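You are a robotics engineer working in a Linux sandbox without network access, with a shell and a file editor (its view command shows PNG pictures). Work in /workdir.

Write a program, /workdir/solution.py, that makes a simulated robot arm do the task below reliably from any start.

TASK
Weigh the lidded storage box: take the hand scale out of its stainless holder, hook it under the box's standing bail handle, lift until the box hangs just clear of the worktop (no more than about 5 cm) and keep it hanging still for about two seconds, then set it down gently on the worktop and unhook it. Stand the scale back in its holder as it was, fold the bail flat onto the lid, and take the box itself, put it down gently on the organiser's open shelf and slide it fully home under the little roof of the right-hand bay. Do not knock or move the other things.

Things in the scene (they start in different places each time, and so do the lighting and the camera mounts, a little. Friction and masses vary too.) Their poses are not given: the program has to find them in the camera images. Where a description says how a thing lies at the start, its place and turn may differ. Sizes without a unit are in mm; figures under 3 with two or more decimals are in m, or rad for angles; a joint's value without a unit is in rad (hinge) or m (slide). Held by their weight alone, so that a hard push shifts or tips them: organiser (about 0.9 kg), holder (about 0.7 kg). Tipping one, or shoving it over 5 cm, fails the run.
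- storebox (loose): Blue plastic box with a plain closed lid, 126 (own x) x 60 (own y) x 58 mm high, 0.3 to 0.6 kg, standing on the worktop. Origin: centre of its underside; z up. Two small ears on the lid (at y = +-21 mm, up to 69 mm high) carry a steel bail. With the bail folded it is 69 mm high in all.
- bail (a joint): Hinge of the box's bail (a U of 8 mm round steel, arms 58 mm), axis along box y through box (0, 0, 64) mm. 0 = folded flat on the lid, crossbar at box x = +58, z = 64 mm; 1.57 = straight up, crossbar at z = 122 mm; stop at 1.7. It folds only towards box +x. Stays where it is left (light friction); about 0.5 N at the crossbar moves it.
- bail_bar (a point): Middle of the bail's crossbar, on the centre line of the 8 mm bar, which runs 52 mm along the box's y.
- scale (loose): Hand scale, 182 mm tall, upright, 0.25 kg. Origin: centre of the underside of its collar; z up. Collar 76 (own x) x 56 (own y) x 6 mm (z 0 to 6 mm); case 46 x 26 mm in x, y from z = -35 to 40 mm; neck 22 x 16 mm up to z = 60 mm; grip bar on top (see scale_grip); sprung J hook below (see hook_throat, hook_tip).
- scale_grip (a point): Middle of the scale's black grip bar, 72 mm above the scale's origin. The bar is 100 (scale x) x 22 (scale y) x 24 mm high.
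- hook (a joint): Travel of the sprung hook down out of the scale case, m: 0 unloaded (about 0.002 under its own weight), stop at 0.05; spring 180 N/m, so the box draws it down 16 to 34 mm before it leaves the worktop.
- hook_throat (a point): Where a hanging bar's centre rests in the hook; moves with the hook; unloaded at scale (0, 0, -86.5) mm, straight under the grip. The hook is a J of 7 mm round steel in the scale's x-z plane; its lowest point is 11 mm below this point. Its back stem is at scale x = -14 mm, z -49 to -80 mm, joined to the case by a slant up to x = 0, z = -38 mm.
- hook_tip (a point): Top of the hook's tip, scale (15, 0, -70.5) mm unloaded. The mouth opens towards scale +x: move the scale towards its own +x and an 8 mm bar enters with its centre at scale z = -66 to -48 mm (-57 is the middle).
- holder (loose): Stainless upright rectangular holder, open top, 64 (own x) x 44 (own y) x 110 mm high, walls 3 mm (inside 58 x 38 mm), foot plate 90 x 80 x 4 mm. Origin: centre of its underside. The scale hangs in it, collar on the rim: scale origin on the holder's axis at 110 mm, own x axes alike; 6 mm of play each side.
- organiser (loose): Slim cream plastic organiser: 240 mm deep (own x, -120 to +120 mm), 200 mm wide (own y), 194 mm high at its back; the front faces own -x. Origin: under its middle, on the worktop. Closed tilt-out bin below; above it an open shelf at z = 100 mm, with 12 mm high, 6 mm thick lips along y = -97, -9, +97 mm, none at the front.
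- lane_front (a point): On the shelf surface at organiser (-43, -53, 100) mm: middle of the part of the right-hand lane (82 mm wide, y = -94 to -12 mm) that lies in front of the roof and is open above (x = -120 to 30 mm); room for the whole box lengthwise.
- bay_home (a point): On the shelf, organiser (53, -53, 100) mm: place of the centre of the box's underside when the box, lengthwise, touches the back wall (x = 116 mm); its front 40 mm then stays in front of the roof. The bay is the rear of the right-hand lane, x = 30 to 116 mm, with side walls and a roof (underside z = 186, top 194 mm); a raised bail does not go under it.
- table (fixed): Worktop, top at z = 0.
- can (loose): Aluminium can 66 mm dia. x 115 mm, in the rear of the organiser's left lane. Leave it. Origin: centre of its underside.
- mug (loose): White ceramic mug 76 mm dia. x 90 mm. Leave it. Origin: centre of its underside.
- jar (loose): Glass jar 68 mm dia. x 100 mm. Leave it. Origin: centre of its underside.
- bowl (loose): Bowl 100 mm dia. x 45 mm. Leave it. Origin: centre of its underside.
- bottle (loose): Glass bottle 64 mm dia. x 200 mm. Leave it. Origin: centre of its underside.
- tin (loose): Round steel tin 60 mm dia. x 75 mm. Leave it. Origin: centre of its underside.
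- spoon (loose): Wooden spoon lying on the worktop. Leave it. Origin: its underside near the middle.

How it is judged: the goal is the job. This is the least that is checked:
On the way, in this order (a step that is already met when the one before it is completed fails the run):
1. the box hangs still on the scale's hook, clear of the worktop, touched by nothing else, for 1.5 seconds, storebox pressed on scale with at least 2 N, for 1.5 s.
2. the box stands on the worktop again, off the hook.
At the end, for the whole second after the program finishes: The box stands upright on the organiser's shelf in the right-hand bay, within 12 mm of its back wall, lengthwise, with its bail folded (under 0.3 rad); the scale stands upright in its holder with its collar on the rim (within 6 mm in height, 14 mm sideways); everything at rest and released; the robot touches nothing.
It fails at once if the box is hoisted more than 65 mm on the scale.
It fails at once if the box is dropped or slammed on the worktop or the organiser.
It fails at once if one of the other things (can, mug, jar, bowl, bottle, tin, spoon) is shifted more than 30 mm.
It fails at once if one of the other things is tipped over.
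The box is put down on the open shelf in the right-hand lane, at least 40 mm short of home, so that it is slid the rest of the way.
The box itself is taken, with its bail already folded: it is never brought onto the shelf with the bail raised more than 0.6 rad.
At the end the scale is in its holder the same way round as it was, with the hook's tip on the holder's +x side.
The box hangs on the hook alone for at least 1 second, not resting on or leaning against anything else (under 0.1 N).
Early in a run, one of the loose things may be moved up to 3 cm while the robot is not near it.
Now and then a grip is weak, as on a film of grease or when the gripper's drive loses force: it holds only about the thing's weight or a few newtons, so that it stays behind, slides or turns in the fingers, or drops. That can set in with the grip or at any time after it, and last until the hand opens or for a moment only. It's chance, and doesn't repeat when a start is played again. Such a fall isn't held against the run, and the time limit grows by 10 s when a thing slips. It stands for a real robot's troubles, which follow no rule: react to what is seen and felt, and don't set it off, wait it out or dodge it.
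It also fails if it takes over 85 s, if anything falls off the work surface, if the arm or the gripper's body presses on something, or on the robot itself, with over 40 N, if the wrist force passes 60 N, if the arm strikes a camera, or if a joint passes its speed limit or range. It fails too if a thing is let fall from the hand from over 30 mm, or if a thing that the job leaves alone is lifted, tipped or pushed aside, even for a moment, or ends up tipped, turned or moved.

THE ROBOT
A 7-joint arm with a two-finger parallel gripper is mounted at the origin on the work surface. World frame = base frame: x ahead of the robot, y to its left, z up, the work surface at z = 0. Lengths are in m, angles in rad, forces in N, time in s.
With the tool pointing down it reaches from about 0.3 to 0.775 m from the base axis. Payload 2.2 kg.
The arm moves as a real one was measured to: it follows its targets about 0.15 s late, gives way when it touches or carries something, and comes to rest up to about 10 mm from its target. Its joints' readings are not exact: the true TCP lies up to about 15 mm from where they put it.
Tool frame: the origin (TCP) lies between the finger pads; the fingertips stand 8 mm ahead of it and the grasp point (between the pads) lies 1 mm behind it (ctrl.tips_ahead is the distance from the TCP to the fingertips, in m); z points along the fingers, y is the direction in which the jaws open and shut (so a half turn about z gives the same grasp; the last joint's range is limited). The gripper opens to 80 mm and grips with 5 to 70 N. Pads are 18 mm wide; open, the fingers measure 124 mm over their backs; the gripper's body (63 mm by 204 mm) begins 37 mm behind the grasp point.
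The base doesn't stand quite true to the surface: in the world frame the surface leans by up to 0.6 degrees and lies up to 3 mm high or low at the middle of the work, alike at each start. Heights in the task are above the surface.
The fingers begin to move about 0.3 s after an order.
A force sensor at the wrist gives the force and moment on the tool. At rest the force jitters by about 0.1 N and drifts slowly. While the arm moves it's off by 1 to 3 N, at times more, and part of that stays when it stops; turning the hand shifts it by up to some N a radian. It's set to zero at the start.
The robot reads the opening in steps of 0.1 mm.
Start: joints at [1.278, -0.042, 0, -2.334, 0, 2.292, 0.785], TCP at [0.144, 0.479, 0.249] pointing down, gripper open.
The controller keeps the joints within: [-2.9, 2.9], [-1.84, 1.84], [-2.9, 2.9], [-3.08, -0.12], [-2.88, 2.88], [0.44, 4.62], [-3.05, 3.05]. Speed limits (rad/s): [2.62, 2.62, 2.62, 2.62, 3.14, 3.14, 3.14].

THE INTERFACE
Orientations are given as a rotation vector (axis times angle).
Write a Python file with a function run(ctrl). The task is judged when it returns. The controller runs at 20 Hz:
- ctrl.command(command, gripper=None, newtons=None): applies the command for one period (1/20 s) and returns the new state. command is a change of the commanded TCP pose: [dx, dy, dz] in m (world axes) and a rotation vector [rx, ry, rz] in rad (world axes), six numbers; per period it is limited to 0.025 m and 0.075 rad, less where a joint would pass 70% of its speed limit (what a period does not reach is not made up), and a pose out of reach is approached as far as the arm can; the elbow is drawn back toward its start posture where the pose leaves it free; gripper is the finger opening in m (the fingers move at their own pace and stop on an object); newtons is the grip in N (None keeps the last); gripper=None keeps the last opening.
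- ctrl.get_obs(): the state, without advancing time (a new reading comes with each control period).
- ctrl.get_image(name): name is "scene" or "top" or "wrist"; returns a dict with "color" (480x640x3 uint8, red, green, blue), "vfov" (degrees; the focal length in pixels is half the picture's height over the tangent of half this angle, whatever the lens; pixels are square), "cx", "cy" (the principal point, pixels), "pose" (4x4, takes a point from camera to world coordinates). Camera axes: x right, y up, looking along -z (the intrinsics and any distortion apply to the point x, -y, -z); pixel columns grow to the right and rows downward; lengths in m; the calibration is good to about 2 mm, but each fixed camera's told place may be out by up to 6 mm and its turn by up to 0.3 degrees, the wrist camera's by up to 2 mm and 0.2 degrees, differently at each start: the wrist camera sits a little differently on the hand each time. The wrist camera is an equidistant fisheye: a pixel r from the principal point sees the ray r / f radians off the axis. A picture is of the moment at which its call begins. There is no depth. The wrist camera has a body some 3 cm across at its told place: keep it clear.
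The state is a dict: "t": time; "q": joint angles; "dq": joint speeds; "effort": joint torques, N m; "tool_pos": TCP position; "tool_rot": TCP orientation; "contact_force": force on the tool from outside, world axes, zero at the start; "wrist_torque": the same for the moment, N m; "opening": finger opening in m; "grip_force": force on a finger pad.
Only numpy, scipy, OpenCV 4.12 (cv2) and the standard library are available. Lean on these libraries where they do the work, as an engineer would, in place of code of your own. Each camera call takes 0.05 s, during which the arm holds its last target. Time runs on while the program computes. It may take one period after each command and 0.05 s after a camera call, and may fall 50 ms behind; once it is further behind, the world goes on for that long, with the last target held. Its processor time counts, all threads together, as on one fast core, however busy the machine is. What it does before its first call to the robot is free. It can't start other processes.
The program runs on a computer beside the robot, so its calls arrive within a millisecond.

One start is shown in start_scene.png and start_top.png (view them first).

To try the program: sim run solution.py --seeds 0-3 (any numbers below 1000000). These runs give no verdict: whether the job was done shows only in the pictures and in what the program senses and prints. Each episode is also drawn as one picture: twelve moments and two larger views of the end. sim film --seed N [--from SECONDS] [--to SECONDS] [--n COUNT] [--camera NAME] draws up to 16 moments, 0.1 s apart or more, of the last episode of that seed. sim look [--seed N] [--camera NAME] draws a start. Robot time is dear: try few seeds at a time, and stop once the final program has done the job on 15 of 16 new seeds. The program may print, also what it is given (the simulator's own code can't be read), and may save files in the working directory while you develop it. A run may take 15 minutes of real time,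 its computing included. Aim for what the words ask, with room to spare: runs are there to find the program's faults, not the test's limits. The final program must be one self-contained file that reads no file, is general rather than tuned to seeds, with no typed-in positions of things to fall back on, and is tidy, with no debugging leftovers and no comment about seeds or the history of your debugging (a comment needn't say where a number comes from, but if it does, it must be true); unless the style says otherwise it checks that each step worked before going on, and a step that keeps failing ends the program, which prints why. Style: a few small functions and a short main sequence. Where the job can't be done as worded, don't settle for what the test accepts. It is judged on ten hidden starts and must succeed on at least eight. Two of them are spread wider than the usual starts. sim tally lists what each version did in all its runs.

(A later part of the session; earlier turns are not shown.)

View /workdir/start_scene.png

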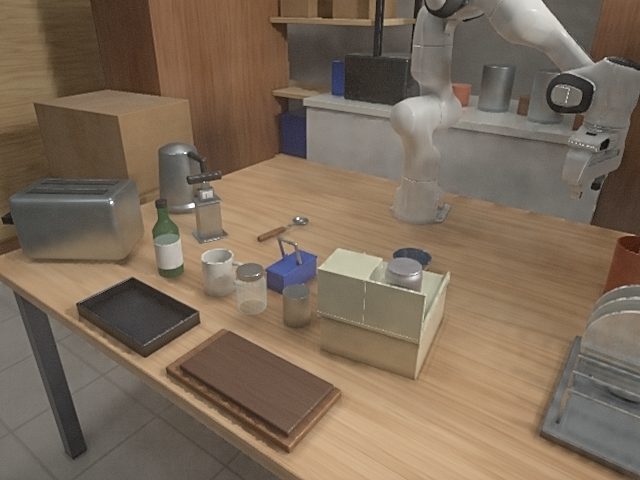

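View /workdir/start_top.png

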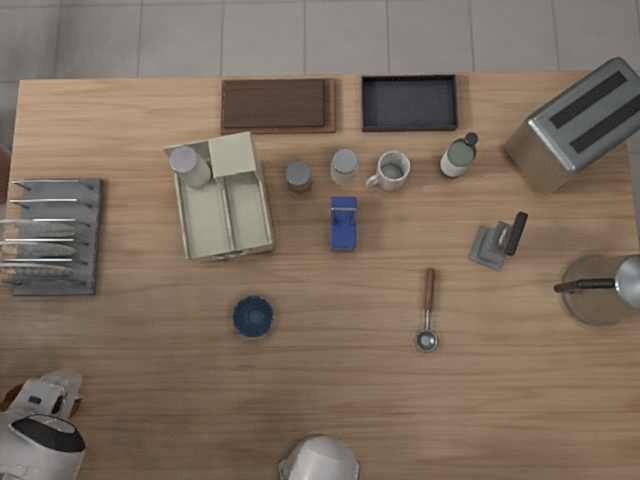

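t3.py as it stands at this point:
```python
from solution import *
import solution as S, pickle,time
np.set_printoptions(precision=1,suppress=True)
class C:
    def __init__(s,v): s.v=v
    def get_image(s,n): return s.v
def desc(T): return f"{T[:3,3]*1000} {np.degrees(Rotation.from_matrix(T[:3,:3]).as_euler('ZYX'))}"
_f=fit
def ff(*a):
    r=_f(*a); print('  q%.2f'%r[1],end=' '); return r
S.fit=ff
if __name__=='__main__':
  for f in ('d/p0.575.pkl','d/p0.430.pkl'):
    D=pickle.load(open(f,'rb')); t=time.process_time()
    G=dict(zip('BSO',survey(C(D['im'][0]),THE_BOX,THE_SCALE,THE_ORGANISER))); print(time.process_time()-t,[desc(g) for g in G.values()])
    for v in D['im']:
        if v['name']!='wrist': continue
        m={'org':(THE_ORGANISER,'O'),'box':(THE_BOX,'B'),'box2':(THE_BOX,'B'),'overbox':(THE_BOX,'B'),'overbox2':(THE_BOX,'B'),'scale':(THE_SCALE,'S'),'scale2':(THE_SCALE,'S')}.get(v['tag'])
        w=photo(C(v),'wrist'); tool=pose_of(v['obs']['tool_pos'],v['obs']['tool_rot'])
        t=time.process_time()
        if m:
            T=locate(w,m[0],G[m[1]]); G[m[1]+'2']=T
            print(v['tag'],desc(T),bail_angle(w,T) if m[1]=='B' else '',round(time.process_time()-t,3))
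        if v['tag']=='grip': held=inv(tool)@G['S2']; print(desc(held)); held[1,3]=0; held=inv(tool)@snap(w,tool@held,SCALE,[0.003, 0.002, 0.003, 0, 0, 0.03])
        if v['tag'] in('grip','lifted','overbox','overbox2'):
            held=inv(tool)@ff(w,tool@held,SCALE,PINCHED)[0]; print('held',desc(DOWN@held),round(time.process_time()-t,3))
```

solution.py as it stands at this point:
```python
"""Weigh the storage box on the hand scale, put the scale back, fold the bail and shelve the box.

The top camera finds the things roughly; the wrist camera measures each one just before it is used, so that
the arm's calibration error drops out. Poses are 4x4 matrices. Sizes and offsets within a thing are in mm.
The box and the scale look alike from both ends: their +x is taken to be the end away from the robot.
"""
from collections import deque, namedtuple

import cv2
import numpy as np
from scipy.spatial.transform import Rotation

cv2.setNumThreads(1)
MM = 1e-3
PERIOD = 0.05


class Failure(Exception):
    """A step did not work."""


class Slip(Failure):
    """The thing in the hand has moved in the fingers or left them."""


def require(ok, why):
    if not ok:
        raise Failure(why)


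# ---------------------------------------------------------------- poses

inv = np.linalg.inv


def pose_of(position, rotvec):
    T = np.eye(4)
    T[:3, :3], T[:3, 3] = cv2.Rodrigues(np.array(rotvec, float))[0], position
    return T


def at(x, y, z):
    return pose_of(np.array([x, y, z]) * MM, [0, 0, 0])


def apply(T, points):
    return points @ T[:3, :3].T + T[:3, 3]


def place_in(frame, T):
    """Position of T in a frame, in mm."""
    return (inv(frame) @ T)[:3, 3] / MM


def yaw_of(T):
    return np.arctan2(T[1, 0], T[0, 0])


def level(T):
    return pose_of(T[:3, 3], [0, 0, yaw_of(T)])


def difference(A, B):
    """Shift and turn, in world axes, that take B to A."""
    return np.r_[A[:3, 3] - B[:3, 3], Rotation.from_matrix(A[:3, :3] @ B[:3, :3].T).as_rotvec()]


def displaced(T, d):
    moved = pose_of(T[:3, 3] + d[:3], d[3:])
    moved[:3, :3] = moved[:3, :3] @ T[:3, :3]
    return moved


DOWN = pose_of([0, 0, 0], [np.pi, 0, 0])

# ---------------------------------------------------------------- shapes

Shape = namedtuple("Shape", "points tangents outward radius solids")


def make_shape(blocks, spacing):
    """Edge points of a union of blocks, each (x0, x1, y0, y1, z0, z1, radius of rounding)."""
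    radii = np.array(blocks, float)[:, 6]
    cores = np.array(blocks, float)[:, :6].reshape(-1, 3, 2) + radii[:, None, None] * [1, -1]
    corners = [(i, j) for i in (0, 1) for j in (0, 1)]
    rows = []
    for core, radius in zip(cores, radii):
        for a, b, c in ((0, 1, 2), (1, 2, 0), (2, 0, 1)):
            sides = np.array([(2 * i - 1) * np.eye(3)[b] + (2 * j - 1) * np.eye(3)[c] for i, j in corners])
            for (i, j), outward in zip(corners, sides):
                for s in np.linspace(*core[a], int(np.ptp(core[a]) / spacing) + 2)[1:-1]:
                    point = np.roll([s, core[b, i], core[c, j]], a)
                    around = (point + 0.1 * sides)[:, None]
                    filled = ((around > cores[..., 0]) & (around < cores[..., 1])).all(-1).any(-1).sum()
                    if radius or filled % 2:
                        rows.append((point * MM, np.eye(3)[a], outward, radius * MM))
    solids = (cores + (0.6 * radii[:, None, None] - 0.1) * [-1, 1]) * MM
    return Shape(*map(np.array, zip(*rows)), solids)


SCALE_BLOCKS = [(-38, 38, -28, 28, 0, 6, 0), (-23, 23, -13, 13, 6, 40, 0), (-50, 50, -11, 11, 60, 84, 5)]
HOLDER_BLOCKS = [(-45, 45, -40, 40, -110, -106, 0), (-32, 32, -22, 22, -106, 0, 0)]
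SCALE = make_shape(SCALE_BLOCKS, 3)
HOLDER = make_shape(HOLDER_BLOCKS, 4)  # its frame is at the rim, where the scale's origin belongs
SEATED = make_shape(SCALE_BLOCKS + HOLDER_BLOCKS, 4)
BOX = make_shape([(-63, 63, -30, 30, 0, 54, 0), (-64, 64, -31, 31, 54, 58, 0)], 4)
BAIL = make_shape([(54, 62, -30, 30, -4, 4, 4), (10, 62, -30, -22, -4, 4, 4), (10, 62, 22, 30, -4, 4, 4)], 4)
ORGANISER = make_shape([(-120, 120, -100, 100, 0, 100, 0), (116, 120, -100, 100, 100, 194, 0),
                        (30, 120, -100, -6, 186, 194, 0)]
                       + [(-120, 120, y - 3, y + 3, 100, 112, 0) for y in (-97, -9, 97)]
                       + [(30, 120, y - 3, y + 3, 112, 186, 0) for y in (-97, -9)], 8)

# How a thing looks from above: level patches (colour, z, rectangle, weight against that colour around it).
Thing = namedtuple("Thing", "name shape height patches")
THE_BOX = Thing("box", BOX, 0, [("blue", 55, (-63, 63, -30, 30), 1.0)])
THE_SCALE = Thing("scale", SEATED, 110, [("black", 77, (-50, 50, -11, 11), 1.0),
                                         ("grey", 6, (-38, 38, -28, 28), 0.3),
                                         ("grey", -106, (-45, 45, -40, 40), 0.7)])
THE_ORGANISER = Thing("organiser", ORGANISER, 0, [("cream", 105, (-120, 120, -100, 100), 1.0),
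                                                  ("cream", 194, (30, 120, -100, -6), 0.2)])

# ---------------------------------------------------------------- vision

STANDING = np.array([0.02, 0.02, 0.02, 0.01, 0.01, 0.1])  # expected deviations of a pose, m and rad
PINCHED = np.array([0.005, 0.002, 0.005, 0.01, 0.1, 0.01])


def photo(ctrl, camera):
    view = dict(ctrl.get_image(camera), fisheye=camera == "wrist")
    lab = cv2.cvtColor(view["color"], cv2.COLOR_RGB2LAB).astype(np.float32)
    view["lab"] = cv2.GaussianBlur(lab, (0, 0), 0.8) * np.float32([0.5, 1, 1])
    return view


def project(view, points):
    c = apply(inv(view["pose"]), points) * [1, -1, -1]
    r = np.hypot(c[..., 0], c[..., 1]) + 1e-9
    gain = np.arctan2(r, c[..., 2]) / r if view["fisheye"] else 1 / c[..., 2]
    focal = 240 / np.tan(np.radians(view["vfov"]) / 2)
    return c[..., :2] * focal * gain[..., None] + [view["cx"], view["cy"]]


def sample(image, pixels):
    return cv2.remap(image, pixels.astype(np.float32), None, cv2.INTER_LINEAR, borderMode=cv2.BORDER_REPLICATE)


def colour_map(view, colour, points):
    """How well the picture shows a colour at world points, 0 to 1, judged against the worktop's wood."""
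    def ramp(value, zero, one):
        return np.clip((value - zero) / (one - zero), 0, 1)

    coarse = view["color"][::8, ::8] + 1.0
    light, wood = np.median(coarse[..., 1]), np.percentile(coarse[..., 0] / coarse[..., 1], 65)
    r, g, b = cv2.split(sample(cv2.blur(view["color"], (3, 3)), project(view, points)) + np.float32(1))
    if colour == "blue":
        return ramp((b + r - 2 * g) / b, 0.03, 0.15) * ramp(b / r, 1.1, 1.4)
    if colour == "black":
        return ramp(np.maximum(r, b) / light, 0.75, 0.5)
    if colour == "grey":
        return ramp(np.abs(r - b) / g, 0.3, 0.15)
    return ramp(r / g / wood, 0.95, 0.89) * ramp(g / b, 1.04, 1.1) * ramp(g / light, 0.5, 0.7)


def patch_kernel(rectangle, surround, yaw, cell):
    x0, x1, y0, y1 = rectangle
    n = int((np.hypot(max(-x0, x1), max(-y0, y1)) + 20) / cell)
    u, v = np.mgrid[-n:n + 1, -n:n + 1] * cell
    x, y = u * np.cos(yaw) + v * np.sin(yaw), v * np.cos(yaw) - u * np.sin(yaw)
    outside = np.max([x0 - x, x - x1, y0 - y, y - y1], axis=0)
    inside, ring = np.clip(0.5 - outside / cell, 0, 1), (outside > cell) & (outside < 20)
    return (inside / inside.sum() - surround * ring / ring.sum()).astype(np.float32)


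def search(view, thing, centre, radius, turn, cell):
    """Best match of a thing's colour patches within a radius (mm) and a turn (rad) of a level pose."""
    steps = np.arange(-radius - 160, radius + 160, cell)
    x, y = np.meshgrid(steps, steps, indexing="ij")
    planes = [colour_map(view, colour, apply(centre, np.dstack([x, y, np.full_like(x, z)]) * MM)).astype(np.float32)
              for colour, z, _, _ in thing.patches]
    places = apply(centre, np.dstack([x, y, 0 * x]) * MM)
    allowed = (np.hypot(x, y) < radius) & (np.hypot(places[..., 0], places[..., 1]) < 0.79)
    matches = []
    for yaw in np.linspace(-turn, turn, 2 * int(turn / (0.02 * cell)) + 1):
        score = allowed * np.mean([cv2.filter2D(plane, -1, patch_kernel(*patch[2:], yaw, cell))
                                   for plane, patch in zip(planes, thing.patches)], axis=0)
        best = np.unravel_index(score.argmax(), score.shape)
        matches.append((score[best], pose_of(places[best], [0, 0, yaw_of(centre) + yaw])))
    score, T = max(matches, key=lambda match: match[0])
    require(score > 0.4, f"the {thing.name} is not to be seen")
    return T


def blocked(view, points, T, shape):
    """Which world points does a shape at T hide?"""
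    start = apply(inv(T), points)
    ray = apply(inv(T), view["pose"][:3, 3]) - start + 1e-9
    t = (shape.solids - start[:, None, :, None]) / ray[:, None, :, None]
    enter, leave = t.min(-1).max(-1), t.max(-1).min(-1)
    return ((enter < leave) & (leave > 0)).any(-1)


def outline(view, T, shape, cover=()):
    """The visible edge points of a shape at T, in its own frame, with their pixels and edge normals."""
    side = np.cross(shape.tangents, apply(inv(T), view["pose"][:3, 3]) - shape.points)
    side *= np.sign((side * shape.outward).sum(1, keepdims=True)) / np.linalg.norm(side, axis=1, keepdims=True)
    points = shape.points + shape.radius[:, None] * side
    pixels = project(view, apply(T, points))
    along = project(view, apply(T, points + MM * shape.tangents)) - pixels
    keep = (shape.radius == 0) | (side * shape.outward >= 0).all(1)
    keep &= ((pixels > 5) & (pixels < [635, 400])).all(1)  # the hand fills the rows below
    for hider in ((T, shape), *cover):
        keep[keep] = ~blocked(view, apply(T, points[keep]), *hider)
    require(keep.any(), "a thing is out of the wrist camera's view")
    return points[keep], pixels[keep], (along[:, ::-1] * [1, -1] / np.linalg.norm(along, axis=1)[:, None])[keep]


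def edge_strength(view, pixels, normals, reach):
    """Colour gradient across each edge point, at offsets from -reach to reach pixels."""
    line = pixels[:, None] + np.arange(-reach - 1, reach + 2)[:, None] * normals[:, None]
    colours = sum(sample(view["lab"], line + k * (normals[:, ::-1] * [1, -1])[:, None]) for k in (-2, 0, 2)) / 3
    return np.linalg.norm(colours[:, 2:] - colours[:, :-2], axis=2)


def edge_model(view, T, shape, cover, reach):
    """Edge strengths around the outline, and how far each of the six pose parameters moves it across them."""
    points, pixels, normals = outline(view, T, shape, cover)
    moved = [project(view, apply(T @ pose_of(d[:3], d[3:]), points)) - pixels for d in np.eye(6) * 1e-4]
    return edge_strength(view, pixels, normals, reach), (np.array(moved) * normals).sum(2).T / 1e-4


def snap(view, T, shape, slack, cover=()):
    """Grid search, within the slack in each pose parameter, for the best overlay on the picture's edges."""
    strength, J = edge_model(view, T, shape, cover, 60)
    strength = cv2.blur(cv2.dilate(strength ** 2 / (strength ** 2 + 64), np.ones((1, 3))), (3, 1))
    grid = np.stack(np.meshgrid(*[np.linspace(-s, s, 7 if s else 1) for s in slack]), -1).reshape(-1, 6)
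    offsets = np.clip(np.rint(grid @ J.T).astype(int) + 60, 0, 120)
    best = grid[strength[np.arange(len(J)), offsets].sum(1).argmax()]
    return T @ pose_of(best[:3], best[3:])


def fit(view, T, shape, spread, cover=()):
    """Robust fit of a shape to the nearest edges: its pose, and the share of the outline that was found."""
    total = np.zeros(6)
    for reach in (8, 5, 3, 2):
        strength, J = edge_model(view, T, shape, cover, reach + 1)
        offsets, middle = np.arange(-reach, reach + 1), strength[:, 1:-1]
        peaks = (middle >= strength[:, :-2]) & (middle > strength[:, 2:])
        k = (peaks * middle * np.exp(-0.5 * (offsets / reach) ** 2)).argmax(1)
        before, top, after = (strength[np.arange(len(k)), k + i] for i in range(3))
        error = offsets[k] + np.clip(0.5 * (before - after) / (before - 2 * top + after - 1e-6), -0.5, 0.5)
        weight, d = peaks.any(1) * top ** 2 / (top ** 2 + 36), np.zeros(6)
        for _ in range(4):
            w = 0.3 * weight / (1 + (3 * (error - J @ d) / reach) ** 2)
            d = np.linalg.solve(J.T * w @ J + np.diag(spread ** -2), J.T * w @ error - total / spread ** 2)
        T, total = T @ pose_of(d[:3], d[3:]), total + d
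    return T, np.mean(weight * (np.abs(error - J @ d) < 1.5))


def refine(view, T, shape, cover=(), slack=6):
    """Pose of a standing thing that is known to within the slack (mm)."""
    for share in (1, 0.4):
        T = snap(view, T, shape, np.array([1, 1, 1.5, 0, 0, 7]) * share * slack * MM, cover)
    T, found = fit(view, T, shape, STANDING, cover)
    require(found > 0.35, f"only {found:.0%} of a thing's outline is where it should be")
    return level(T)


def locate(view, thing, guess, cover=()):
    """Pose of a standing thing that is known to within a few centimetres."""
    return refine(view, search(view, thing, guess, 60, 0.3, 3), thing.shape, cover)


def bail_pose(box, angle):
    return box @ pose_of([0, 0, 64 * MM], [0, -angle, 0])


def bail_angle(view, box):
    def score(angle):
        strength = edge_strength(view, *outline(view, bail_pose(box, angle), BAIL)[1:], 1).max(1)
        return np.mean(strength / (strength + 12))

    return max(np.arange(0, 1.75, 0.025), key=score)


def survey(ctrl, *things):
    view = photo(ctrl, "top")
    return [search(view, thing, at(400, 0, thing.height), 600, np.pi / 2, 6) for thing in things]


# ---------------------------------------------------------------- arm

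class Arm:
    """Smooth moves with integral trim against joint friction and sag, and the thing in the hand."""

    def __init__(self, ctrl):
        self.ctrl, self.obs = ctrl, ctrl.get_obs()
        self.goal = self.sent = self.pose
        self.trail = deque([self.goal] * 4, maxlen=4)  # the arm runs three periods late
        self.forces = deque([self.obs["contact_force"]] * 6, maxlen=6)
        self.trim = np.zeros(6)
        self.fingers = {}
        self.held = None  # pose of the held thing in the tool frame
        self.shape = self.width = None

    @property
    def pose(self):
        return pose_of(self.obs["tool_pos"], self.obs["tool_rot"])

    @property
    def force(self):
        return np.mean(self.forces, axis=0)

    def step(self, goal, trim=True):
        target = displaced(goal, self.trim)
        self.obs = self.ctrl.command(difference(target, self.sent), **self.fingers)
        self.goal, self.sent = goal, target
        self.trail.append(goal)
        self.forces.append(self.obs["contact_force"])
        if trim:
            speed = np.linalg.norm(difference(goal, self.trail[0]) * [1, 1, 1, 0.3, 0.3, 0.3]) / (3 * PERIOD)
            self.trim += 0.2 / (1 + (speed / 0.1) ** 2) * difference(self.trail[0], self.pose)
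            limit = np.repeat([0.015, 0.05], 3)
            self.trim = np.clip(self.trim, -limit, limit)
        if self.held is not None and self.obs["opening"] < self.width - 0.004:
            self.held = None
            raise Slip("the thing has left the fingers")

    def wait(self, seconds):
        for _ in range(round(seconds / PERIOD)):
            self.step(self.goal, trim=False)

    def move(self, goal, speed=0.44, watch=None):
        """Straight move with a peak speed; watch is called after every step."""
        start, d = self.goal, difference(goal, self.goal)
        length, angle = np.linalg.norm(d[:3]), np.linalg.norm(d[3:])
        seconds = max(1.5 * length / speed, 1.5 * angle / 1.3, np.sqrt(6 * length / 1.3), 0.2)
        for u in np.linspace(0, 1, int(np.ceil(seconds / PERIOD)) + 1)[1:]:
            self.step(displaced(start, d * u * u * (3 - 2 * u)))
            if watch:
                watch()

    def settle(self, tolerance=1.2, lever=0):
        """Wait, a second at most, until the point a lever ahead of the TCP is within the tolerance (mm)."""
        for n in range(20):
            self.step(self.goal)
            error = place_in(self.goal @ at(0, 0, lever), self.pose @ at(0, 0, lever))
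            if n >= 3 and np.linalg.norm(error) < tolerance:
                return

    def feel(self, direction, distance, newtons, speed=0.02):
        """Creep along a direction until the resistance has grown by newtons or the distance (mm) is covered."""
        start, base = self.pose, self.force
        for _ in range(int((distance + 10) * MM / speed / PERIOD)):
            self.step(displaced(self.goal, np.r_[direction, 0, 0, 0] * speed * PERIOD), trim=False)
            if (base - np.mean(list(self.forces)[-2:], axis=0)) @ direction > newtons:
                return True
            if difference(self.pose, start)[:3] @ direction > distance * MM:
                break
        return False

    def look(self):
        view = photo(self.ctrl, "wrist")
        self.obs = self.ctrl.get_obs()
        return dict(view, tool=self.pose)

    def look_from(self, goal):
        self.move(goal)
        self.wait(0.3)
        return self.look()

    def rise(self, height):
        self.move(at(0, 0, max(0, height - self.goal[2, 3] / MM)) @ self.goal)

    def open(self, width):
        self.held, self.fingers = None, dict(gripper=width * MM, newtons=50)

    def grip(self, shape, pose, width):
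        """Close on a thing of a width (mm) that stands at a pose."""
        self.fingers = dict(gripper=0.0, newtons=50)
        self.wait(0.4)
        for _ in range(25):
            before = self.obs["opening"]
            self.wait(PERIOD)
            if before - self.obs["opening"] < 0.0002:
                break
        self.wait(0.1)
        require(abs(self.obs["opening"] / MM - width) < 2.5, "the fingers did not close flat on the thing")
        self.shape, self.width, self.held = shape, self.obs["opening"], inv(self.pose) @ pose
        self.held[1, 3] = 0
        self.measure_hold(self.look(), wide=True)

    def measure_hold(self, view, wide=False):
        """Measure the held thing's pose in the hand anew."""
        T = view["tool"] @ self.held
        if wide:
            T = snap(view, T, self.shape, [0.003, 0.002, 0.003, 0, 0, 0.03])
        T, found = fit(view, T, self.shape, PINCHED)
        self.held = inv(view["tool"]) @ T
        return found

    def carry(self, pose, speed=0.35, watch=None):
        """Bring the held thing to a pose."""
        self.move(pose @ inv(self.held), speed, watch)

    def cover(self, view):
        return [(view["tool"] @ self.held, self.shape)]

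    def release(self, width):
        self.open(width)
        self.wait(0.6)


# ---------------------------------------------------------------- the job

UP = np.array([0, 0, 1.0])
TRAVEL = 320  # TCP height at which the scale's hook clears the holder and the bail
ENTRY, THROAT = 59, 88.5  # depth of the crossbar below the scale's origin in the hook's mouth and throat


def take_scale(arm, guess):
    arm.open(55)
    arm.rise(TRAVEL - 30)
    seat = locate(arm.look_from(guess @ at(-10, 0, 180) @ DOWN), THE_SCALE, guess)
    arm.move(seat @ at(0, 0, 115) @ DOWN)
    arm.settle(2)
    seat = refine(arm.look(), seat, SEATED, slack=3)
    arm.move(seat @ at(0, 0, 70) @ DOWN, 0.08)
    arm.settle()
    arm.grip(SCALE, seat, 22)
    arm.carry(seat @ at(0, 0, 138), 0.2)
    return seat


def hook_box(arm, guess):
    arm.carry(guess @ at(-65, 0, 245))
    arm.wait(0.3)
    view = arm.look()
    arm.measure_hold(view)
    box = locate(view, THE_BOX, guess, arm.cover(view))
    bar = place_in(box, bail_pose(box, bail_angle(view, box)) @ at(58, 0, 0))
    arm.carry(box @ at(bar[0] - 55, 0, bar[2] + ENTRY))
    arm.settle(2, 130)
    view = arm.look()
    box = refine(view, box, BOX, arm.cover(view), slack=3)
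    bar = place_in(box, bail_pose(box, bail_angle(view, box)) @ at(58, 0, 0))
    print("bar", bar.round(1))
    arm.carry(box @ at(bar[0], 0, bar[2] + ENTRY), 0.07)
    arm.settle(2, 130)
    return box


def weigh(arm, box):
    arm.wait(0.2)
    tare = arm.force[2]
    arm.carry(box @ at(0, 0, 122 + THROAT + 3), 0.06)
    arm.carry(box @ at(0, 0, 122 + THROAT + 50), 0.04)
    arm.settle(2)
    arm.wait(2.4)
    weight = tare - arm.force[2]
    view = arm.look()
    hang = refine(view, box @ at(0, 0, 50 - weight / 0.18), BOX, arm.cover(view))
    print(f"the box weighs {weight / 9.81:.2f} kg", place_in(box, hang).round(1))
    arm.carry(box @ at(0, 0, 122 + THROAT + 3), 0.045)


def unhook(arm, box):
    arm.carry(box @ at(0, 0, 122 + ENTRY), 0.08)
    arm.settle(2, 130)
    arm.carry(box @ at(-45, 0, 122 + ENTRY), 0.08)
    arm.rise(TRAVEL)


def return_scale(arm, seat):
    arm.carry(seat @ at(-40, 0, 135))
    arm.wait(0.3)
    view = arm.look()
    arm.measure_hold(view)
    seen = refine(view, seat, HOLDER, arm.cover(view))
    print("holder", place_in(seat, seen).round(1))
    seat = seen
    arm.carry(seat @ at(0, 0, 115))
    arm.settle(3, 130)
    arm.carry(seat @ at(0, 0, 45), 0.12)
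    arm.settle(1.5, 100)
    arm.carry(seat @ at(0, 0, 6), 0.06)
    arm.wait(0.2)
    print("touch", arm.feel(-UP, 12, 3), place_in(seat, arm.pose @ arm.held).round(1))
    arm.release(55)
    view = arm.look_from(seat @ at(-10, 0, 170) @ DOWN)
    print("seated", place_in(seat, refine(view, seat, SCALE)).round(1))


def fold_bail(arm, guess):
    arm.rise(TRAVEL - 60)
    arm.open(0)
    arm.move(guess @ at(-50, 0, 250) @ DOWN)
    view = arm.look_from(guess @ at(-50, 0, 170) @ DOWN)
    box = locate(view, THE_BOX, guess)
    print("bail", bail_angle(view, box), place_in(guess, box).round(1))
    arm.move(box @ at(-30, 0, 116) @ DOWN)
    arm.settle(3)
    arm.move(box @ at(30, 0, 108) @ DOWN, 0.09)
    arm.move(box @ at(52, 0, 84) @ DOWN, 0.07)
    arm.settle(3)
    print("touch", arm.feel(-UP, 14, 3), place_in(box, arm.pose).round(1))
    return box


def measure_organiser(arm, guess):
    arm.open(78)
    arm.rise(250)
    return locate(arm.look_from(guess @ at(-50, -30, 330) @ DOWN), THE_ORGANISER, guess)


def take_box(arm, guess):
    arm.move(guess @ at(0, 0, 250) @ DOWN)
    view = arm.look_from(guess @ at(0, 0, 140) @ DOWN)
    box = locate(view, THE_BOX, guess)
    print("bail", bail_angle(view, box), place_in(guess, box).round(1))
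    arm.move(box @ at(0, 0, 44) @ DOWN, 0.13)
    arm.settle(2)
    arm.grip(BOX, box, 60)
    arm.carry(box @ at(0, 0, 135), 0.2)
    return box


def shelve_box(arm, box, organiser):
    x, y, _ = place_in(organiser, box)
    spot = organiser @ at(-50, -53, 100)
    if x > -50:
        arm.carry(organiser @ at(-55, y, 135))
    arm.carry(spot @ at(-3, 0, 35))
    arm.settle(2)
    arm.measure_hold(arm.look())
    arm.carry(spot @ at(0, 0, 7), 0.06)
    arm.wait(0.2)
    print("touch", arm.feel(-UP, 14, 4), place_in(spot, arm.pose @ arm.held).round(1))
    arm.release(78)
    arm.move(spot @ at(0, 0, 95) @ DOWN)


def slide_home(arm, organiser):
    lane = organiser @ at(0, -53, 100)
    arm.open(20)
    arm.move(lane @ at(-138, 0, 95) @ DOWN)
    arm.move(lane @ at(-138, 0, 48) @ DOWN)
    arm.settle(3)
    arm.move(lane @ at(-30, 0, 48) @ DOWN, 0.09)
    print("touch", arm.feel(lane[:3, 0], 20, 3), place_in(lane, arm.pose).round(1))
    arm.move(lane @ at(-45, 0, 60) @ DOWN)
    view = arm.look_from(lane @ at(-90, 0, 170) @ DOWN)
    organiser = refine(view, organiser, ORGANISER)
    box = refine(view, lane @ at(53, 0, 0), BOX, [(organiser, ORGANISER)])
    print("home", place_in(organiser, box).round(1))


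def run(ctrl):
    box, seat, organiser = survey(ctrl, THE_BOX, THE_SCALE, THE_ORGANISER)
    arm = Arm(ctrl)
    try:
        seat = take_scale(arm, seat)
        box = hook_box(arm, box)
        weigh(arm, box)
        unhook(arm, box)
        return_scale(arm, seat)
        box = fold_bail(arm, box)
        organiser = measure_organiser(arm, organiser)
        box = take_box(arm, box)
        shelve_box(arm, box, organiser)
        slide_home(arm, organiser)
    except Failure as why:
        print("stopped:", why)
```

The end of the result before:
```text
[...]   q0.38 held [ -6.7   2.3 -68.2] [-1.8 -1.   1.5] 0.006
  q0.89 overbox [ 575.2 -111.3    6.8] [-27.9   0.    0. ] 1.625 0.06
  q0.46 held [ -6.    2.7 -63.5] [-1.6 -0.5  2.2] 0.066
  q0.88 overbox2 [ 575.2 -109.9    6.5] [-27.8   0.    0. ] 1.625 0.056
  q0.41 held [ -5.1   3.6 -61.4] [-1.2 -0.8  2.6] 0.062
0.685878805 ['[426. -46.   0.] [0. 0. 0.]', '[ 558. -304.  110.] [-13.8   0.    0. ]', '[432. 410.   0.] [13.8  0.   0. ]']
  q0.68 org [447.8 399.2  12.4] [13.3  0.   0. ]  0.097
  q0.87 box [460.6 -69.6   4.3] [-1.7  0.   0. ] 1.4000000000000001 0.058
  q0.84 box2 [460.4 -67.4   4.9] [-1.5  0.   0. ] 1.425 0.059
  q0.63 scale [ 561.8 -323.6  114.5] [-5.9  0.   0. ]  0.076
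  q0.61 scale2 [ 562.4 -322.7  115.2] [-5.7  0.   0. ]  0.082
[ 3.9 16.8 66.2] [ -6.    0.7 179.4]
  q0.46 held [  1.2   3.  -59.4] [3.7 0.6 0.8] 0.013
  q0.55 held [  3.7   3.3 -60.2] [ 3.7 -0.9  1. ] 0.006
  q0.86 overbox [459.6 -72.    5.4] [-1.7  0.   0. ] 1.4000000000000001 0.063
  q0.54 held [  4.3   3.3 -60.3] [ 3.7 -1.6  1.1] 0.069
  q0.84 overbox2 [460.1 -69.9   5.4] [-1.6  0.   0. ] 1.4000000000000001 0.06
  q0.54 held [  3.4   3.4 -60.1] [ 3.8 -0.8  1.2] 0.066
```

```bash
cd /workdir; cat > t4.py <<'E'
from t3 import *
def ov(w,T,shape,cover=(),z=3,crop=(220,170,220,260)):
    im=cv2.resize(w['color'][:,:,::-1],None,fx=z,fy=z,interpolation=cv2.INTER_CUBIC)
    for p in outline(w,T,shape,cover)[1]:
        cv2.circle(im,tuple((((p+.5)*z-.5)*16).astype(int)),24,(0,255,0),-1,cv2.LINE_AA,4)
    x,y,a,b=np.array(crop)*z
    return im[y:y+b,x:x+a]
if __name__=='__main__':
  D=pickle.load(open('d/p0.575.pkl','rb'))
  g=lambda t:photo(C([v for v in D['im'] if v['tag']==t and v['name']=='wrist'][0]),'wrist')
  w=g('scale2'); T=locate(w,THE_SCALE,D['S']@at(0,0,110)); out=[ov(w,T,SEATED,crop=(220,140,220,260))]
  w=g('scale3'); out.append(ov(w,T,SEATED))
  w=g('grip'); T2=T@at(0,5,0); out.append(ov(w,T2,SEATED))
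  cv2.imwrite('m.png',np.hstack(out))
E
python3 t4.py
```

View /workdir/m.png

```text
  q0.68
```

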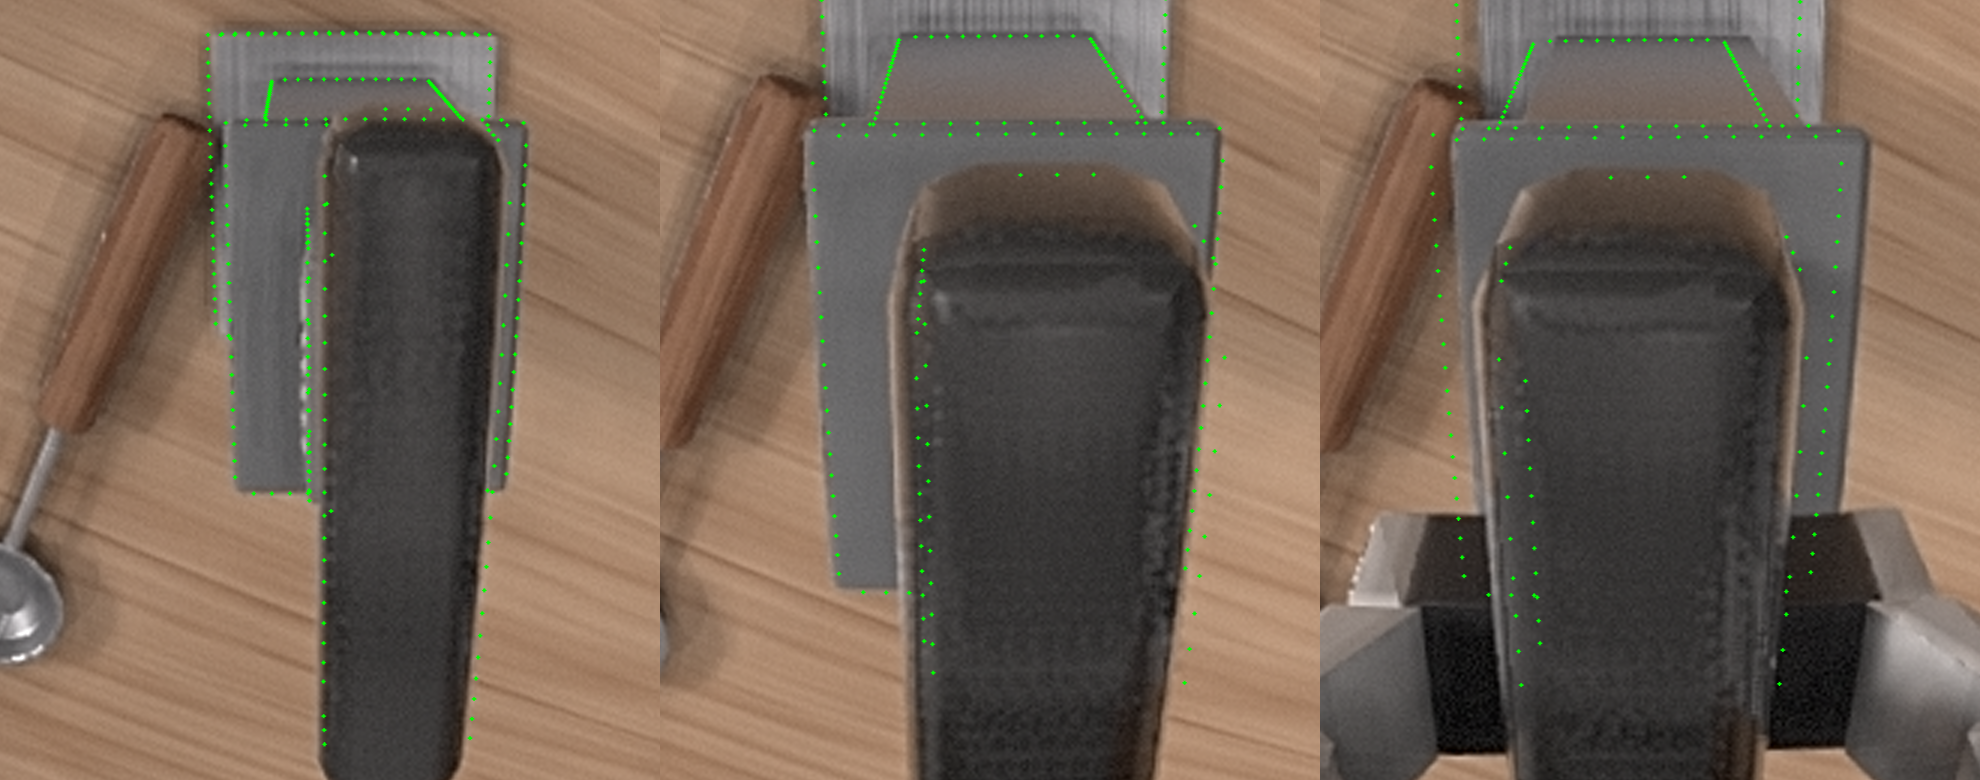

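```bash
cd /workdir; python3 - <<'E'
s=open('solution.py').read()
s=s.replace('''def make_shape(blocks, spacing):
    """Edge points of a union of blocks, each (x0, x1, y0, y1, z0, z1, radius of rounding)."""
    radii = np.array(blocks, float)[:, 6]
    cores = np.array(blocks, float)[:, :6].reshape(-1, 3, 2) + radii[:, None, None] * [1, -1]
''','''def make_shape(blocks, spacing, screens=()):
    """Edge points of a union of blocks, each (x0, x1, y0, y1, z0, z1, radius of rounding); screens only hide."""
    table = np.array([*blocks, *screens], float)
    radii = table[:, 6]
    cores = table[:, :6].reshape(-1, 3, 2) + radii[:, None, None] * [1, -1]
''').replace("for core, radius in zip(cores, radii):","for core, radius in zip(cores[:len(blocks)], radii):")
a=s.index('SCALE_BLOCKS = '); b=s.index('ORGANISER = make')
s=s[:a]+'''COLLAR, GRIP = (-38, 38, -28, 28, 0, 6, 1), (-50, 50, -11, 11, 60, 84, 3)
HOLDER_BLOCKS = [(-45, 45, -40, 40, -110, -106, 0), (-32, 32, -22, 22, -106, 0, 0)]
BOX_BLOCKS = [(-63, 63, -30, 30, 0, 54, 0), (-64, 64, -31, 31, 54, 58, 0)]
HOLDER = make_shape(HOLDER_BLOCKS, 4)  # its frame is at the rim, where the scale's origin belongs
SEATED_SCALE = make_shape([COLLAR, GRIP, *HOLDER_BLOCKS], 4)
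HELD_SCALE = make_shape([COLLAR], 1.5, screens=[(-50, 50, -12, 12, 60, 84, 3), (-12, 12, -35, 35, 60, 84, 0)])
BOX = make_shape(BOX_BLOCKS, 4)
BAIL = make_shape([(54, 62, -30, 30, -4, 4, 4), (10, 62, -30, -22, -4, 4, 4), (10, 62, 22, 30, -4, 4, 4)], 4)
HELD_BOX = make_shape([*BOX_BLOCKS, (54, 62, -30, 30, 60, 68, 4), (10, 62, -30, -22, 60, 68, 4),
                       (10, 62, 22, 30, 60, 68, 4)], 2)
'''+s[b:]
s=s.replace('SEATED,','SEATED_SCALE,').replace('arm.grip(SCALE,','arm.grip(HELD_SCALE,').replace('arm.grip(BOX,','arm.grip(HELD_BOX,').replace('refine(view, seat, SCALE)','refine(view, seat, SEATED_SCALE)')
s=s.replace('''PINCHED = np.array([0.005, 0.002, 0.005, 0.01, 0.1, 0.01])''','''JUST_GRIPPED = np.array([0.003, 0.003, 0.002, 0.003, 0.003, 0.01])
SLIPPING = np.array([0.0005, 0.0005, 0.005, 0.003, 0.1, 0.003])''')
s=s.replace('''        self.held[1, 3] = 0
        self.measure_hold(self.look(), wide=True)
''','''        self.held = displaced(self.held, difference(DOWN, self.held) * [0, 1, 0, 1, 0, 1])  # squared by the pads
        view = self.look()
        T = snap(view, view["tool"] @ self.held, shape, [0.003, 0.003, 0.002, 0, 0, 0])
        self.held = inv(view["tool"]) @ fit(view, T, shape, JUST_GRIPPED)[0]
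''').replace('def measure_hold(self, view, wide=False)','def measure_hold(self, view)').replace('''        if wide:
            T = snap(view, T, self.shape, [0.003, 0.002, 0.003, 0, 0, 0.03])
''','').replace('PINCHED','SLIPPING')
open('solution.py','w').write(s)
s=open('t3.py').read()
s=s.replace("held[1,3]=0; held=inv(tool)@snap(w,tool@held,SCALE,[0.003, 0.002, 0.003, 0, 0, 0.03])","held=displaced(held,difference(DOWN,held)*[0,1,0,1,0,1]); held=inv(tool)@fit(w,snap(w,tool@held,HELD_SCALE,[0.003, 0.003, 0.002, 0, 0, 0]),HELD_SCALE,JUST_GRIPPED)[0]").replace("SCALE,PINCHED","HELD_SCALE,SLIPPING")
open('t3.py','w').write(s)
E
OPENBLAS_NUM_THREADS=1 python3 t3.py
cat > go.sh <<'E'
cat solution.py harness.py > dev.py; sim run dev.py --seeds $1 | grep -v "drawn, pic"
E
sh go.sh 0-1; ls pics | tail -3
```

```text
0.99879289 ['[570. -82.   0.] [-27.7   0.    0. ]', '[ 438. -304.  110.] [27.7  0.   0. ]', '[588. 356.   0.] [-6.9  0.   0. ]']
  q0.75 org [594.6 347.7  13.6] [-8.1  0.   0. ]  0.128
  q0.84 box [ 574.7 -109.6    6.1] [-27.8   0.    0. ] 1.625 0.087
  q0.80 box2 [ 574.7 -108.     6.3] [-27.7   0.    0. ] 1.625 0.075
  q0.70 scale [ 433.3 -318.5  113.4] [25.2  0.   0. ]  0.11
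  q0.68 scale2 [ 433.  -318.6  112.9] [25.5  0.   0. ]  0.134
[-8.6  8.2 68.9] [ -0.6   0.8 179.6]
  q0.37 held [ -7.5   2.2 -70. ] [ 0.  -0.6 -0. ] 0.022
  q0.41 held [ -7.4   2.2 -70. ] [-0.   1.2 -0. ] 0.009
  q0.89 overbox [ 575.2 -111.3    6.8] [-27.9   0.    0. ] 1.625 0.115
  q0.46 held [ -7.4   2.1 -69.3] [-0.   2.3 -0. ] 0.123
  q0.88 overbox2 [ 575.2 -109.9    6.5] [-27.8   0.    0. ] 1.625 0.104
  q0.45 held [ -7.5   2.1 -69.4] [-0.   1.8 -0. ] 0.114
1.0349462370000002 ['[426. -46.   0.] [0. 0. 0.]', '[ 558. -304.  110.] [-13.8   0.    0. ]', '[432. 410.   0.] [13.8  0.   0. ]']
  q0.68 org [447.8 399.2  12.4] [13.3  0.   0. ]  0.158
  q0.87 box [460.6 -69.6   4.3] [-1.7  0.   0. ] 1.4000000000000001 0.109
  q0.84 box2 [460.4 -67.4   4.9] [-1.5  0.   0. ] 1.425 0.121
  q0.59 scale [ 562.  -323.7  114.2] [-6.  0.  0.]  0.131
  q0.63 scale2 [ 562.2 -322.6  115. ] [-5.6  0.   0. ]  0.132
[ 3.7 16.7 66.5] [ -6.2   0.7 179.4]
  q0.40 held [  1.4   3.3 -59.5] [ 0.3  1.3 -0.1] 0.02
  q0.37 held [  1.4   3.4 -59.9] [ 0.3  2.5 -0. ] 0.007
  q0.86 overbox [459.6 -72.    5.4] [-1.7  0.   0. ] 1.4000000000000001 0.096
  q0.43 held [  1.5   3.4 -61. ] [ 0.3  1.  -0.1] 0.103
  q0.84 overbox2 [460.1 -69.9   5.4] [-1.6  0.   0. ] 1.4000000000000001 0.102
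  q0.40 held [  1.5   3.5 -61.5] [ 0.3 -0.2 -0.1] 0.11
seed 0: ran (61.27 s, 0.87 s of it while the program computed)
  peaks (forces smoothed over 0.04 s; joint_speed as a share of its limit): {'wrist_N': 10.51, 'joint_speed': 0.58}
  printed:
    [12.9] bar [ -3.1   0.  121.9]
    [20.4] the box weighs 0.57 kg [-3.6  1.5 22.1]
    [25.8] holder [-4.8 -3.6 -1.2]
    [30.0] touch True [ 0.  -0.6  1.9]
    [31.7] seated [-2.  -2.4 -1.7]
    [34.0] bail 1.5250000000000001 [-7.4  4.3 -0.7]
    [37.9] touch True [54.8 -0.3 69.6]
    [43.5] bail 0.55 [29.4  1.3  0.4]
    [52.8] touch True [-1.4 -0.6 -1.1]
    [58.4] touch False [-11.3   0.9  48.4]
    [59.9] stopped: only 19% of a thing's outline is where it should be
    [59.9] log 6024
seed 1: ran (46.19 s, 0.94 s of it while the program computed)
  peaks (forces smoothed over 0.04 s; joint_speed as a share of its limit): {'wrist_N': 10.51, 'joint_speed': 0.42}
  printed:
    [12.7] bar [  9.9   0.  121.2]
    [20.3] the box weighs 0.49 kg [ 3.7  1.  24.8]
    [26.5] holder [-1.7 -4.4 -1.8]
    [30.7] touch True [ 1.6 -0.7  4.3]
    [32.3] seated [-0.6 -0.2 -0.8]
    [34.7] bail 1.4500000000000002 [-5.6  8.4 -0.2]
    [39.2] touch True [56.1  0.2 69.9]
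    [44.8] stopped: only 34% of a thing's outline is where it should be
    [44.8] log 4c7f
2 run
look_7.png
look_8.png
look_9.png
```

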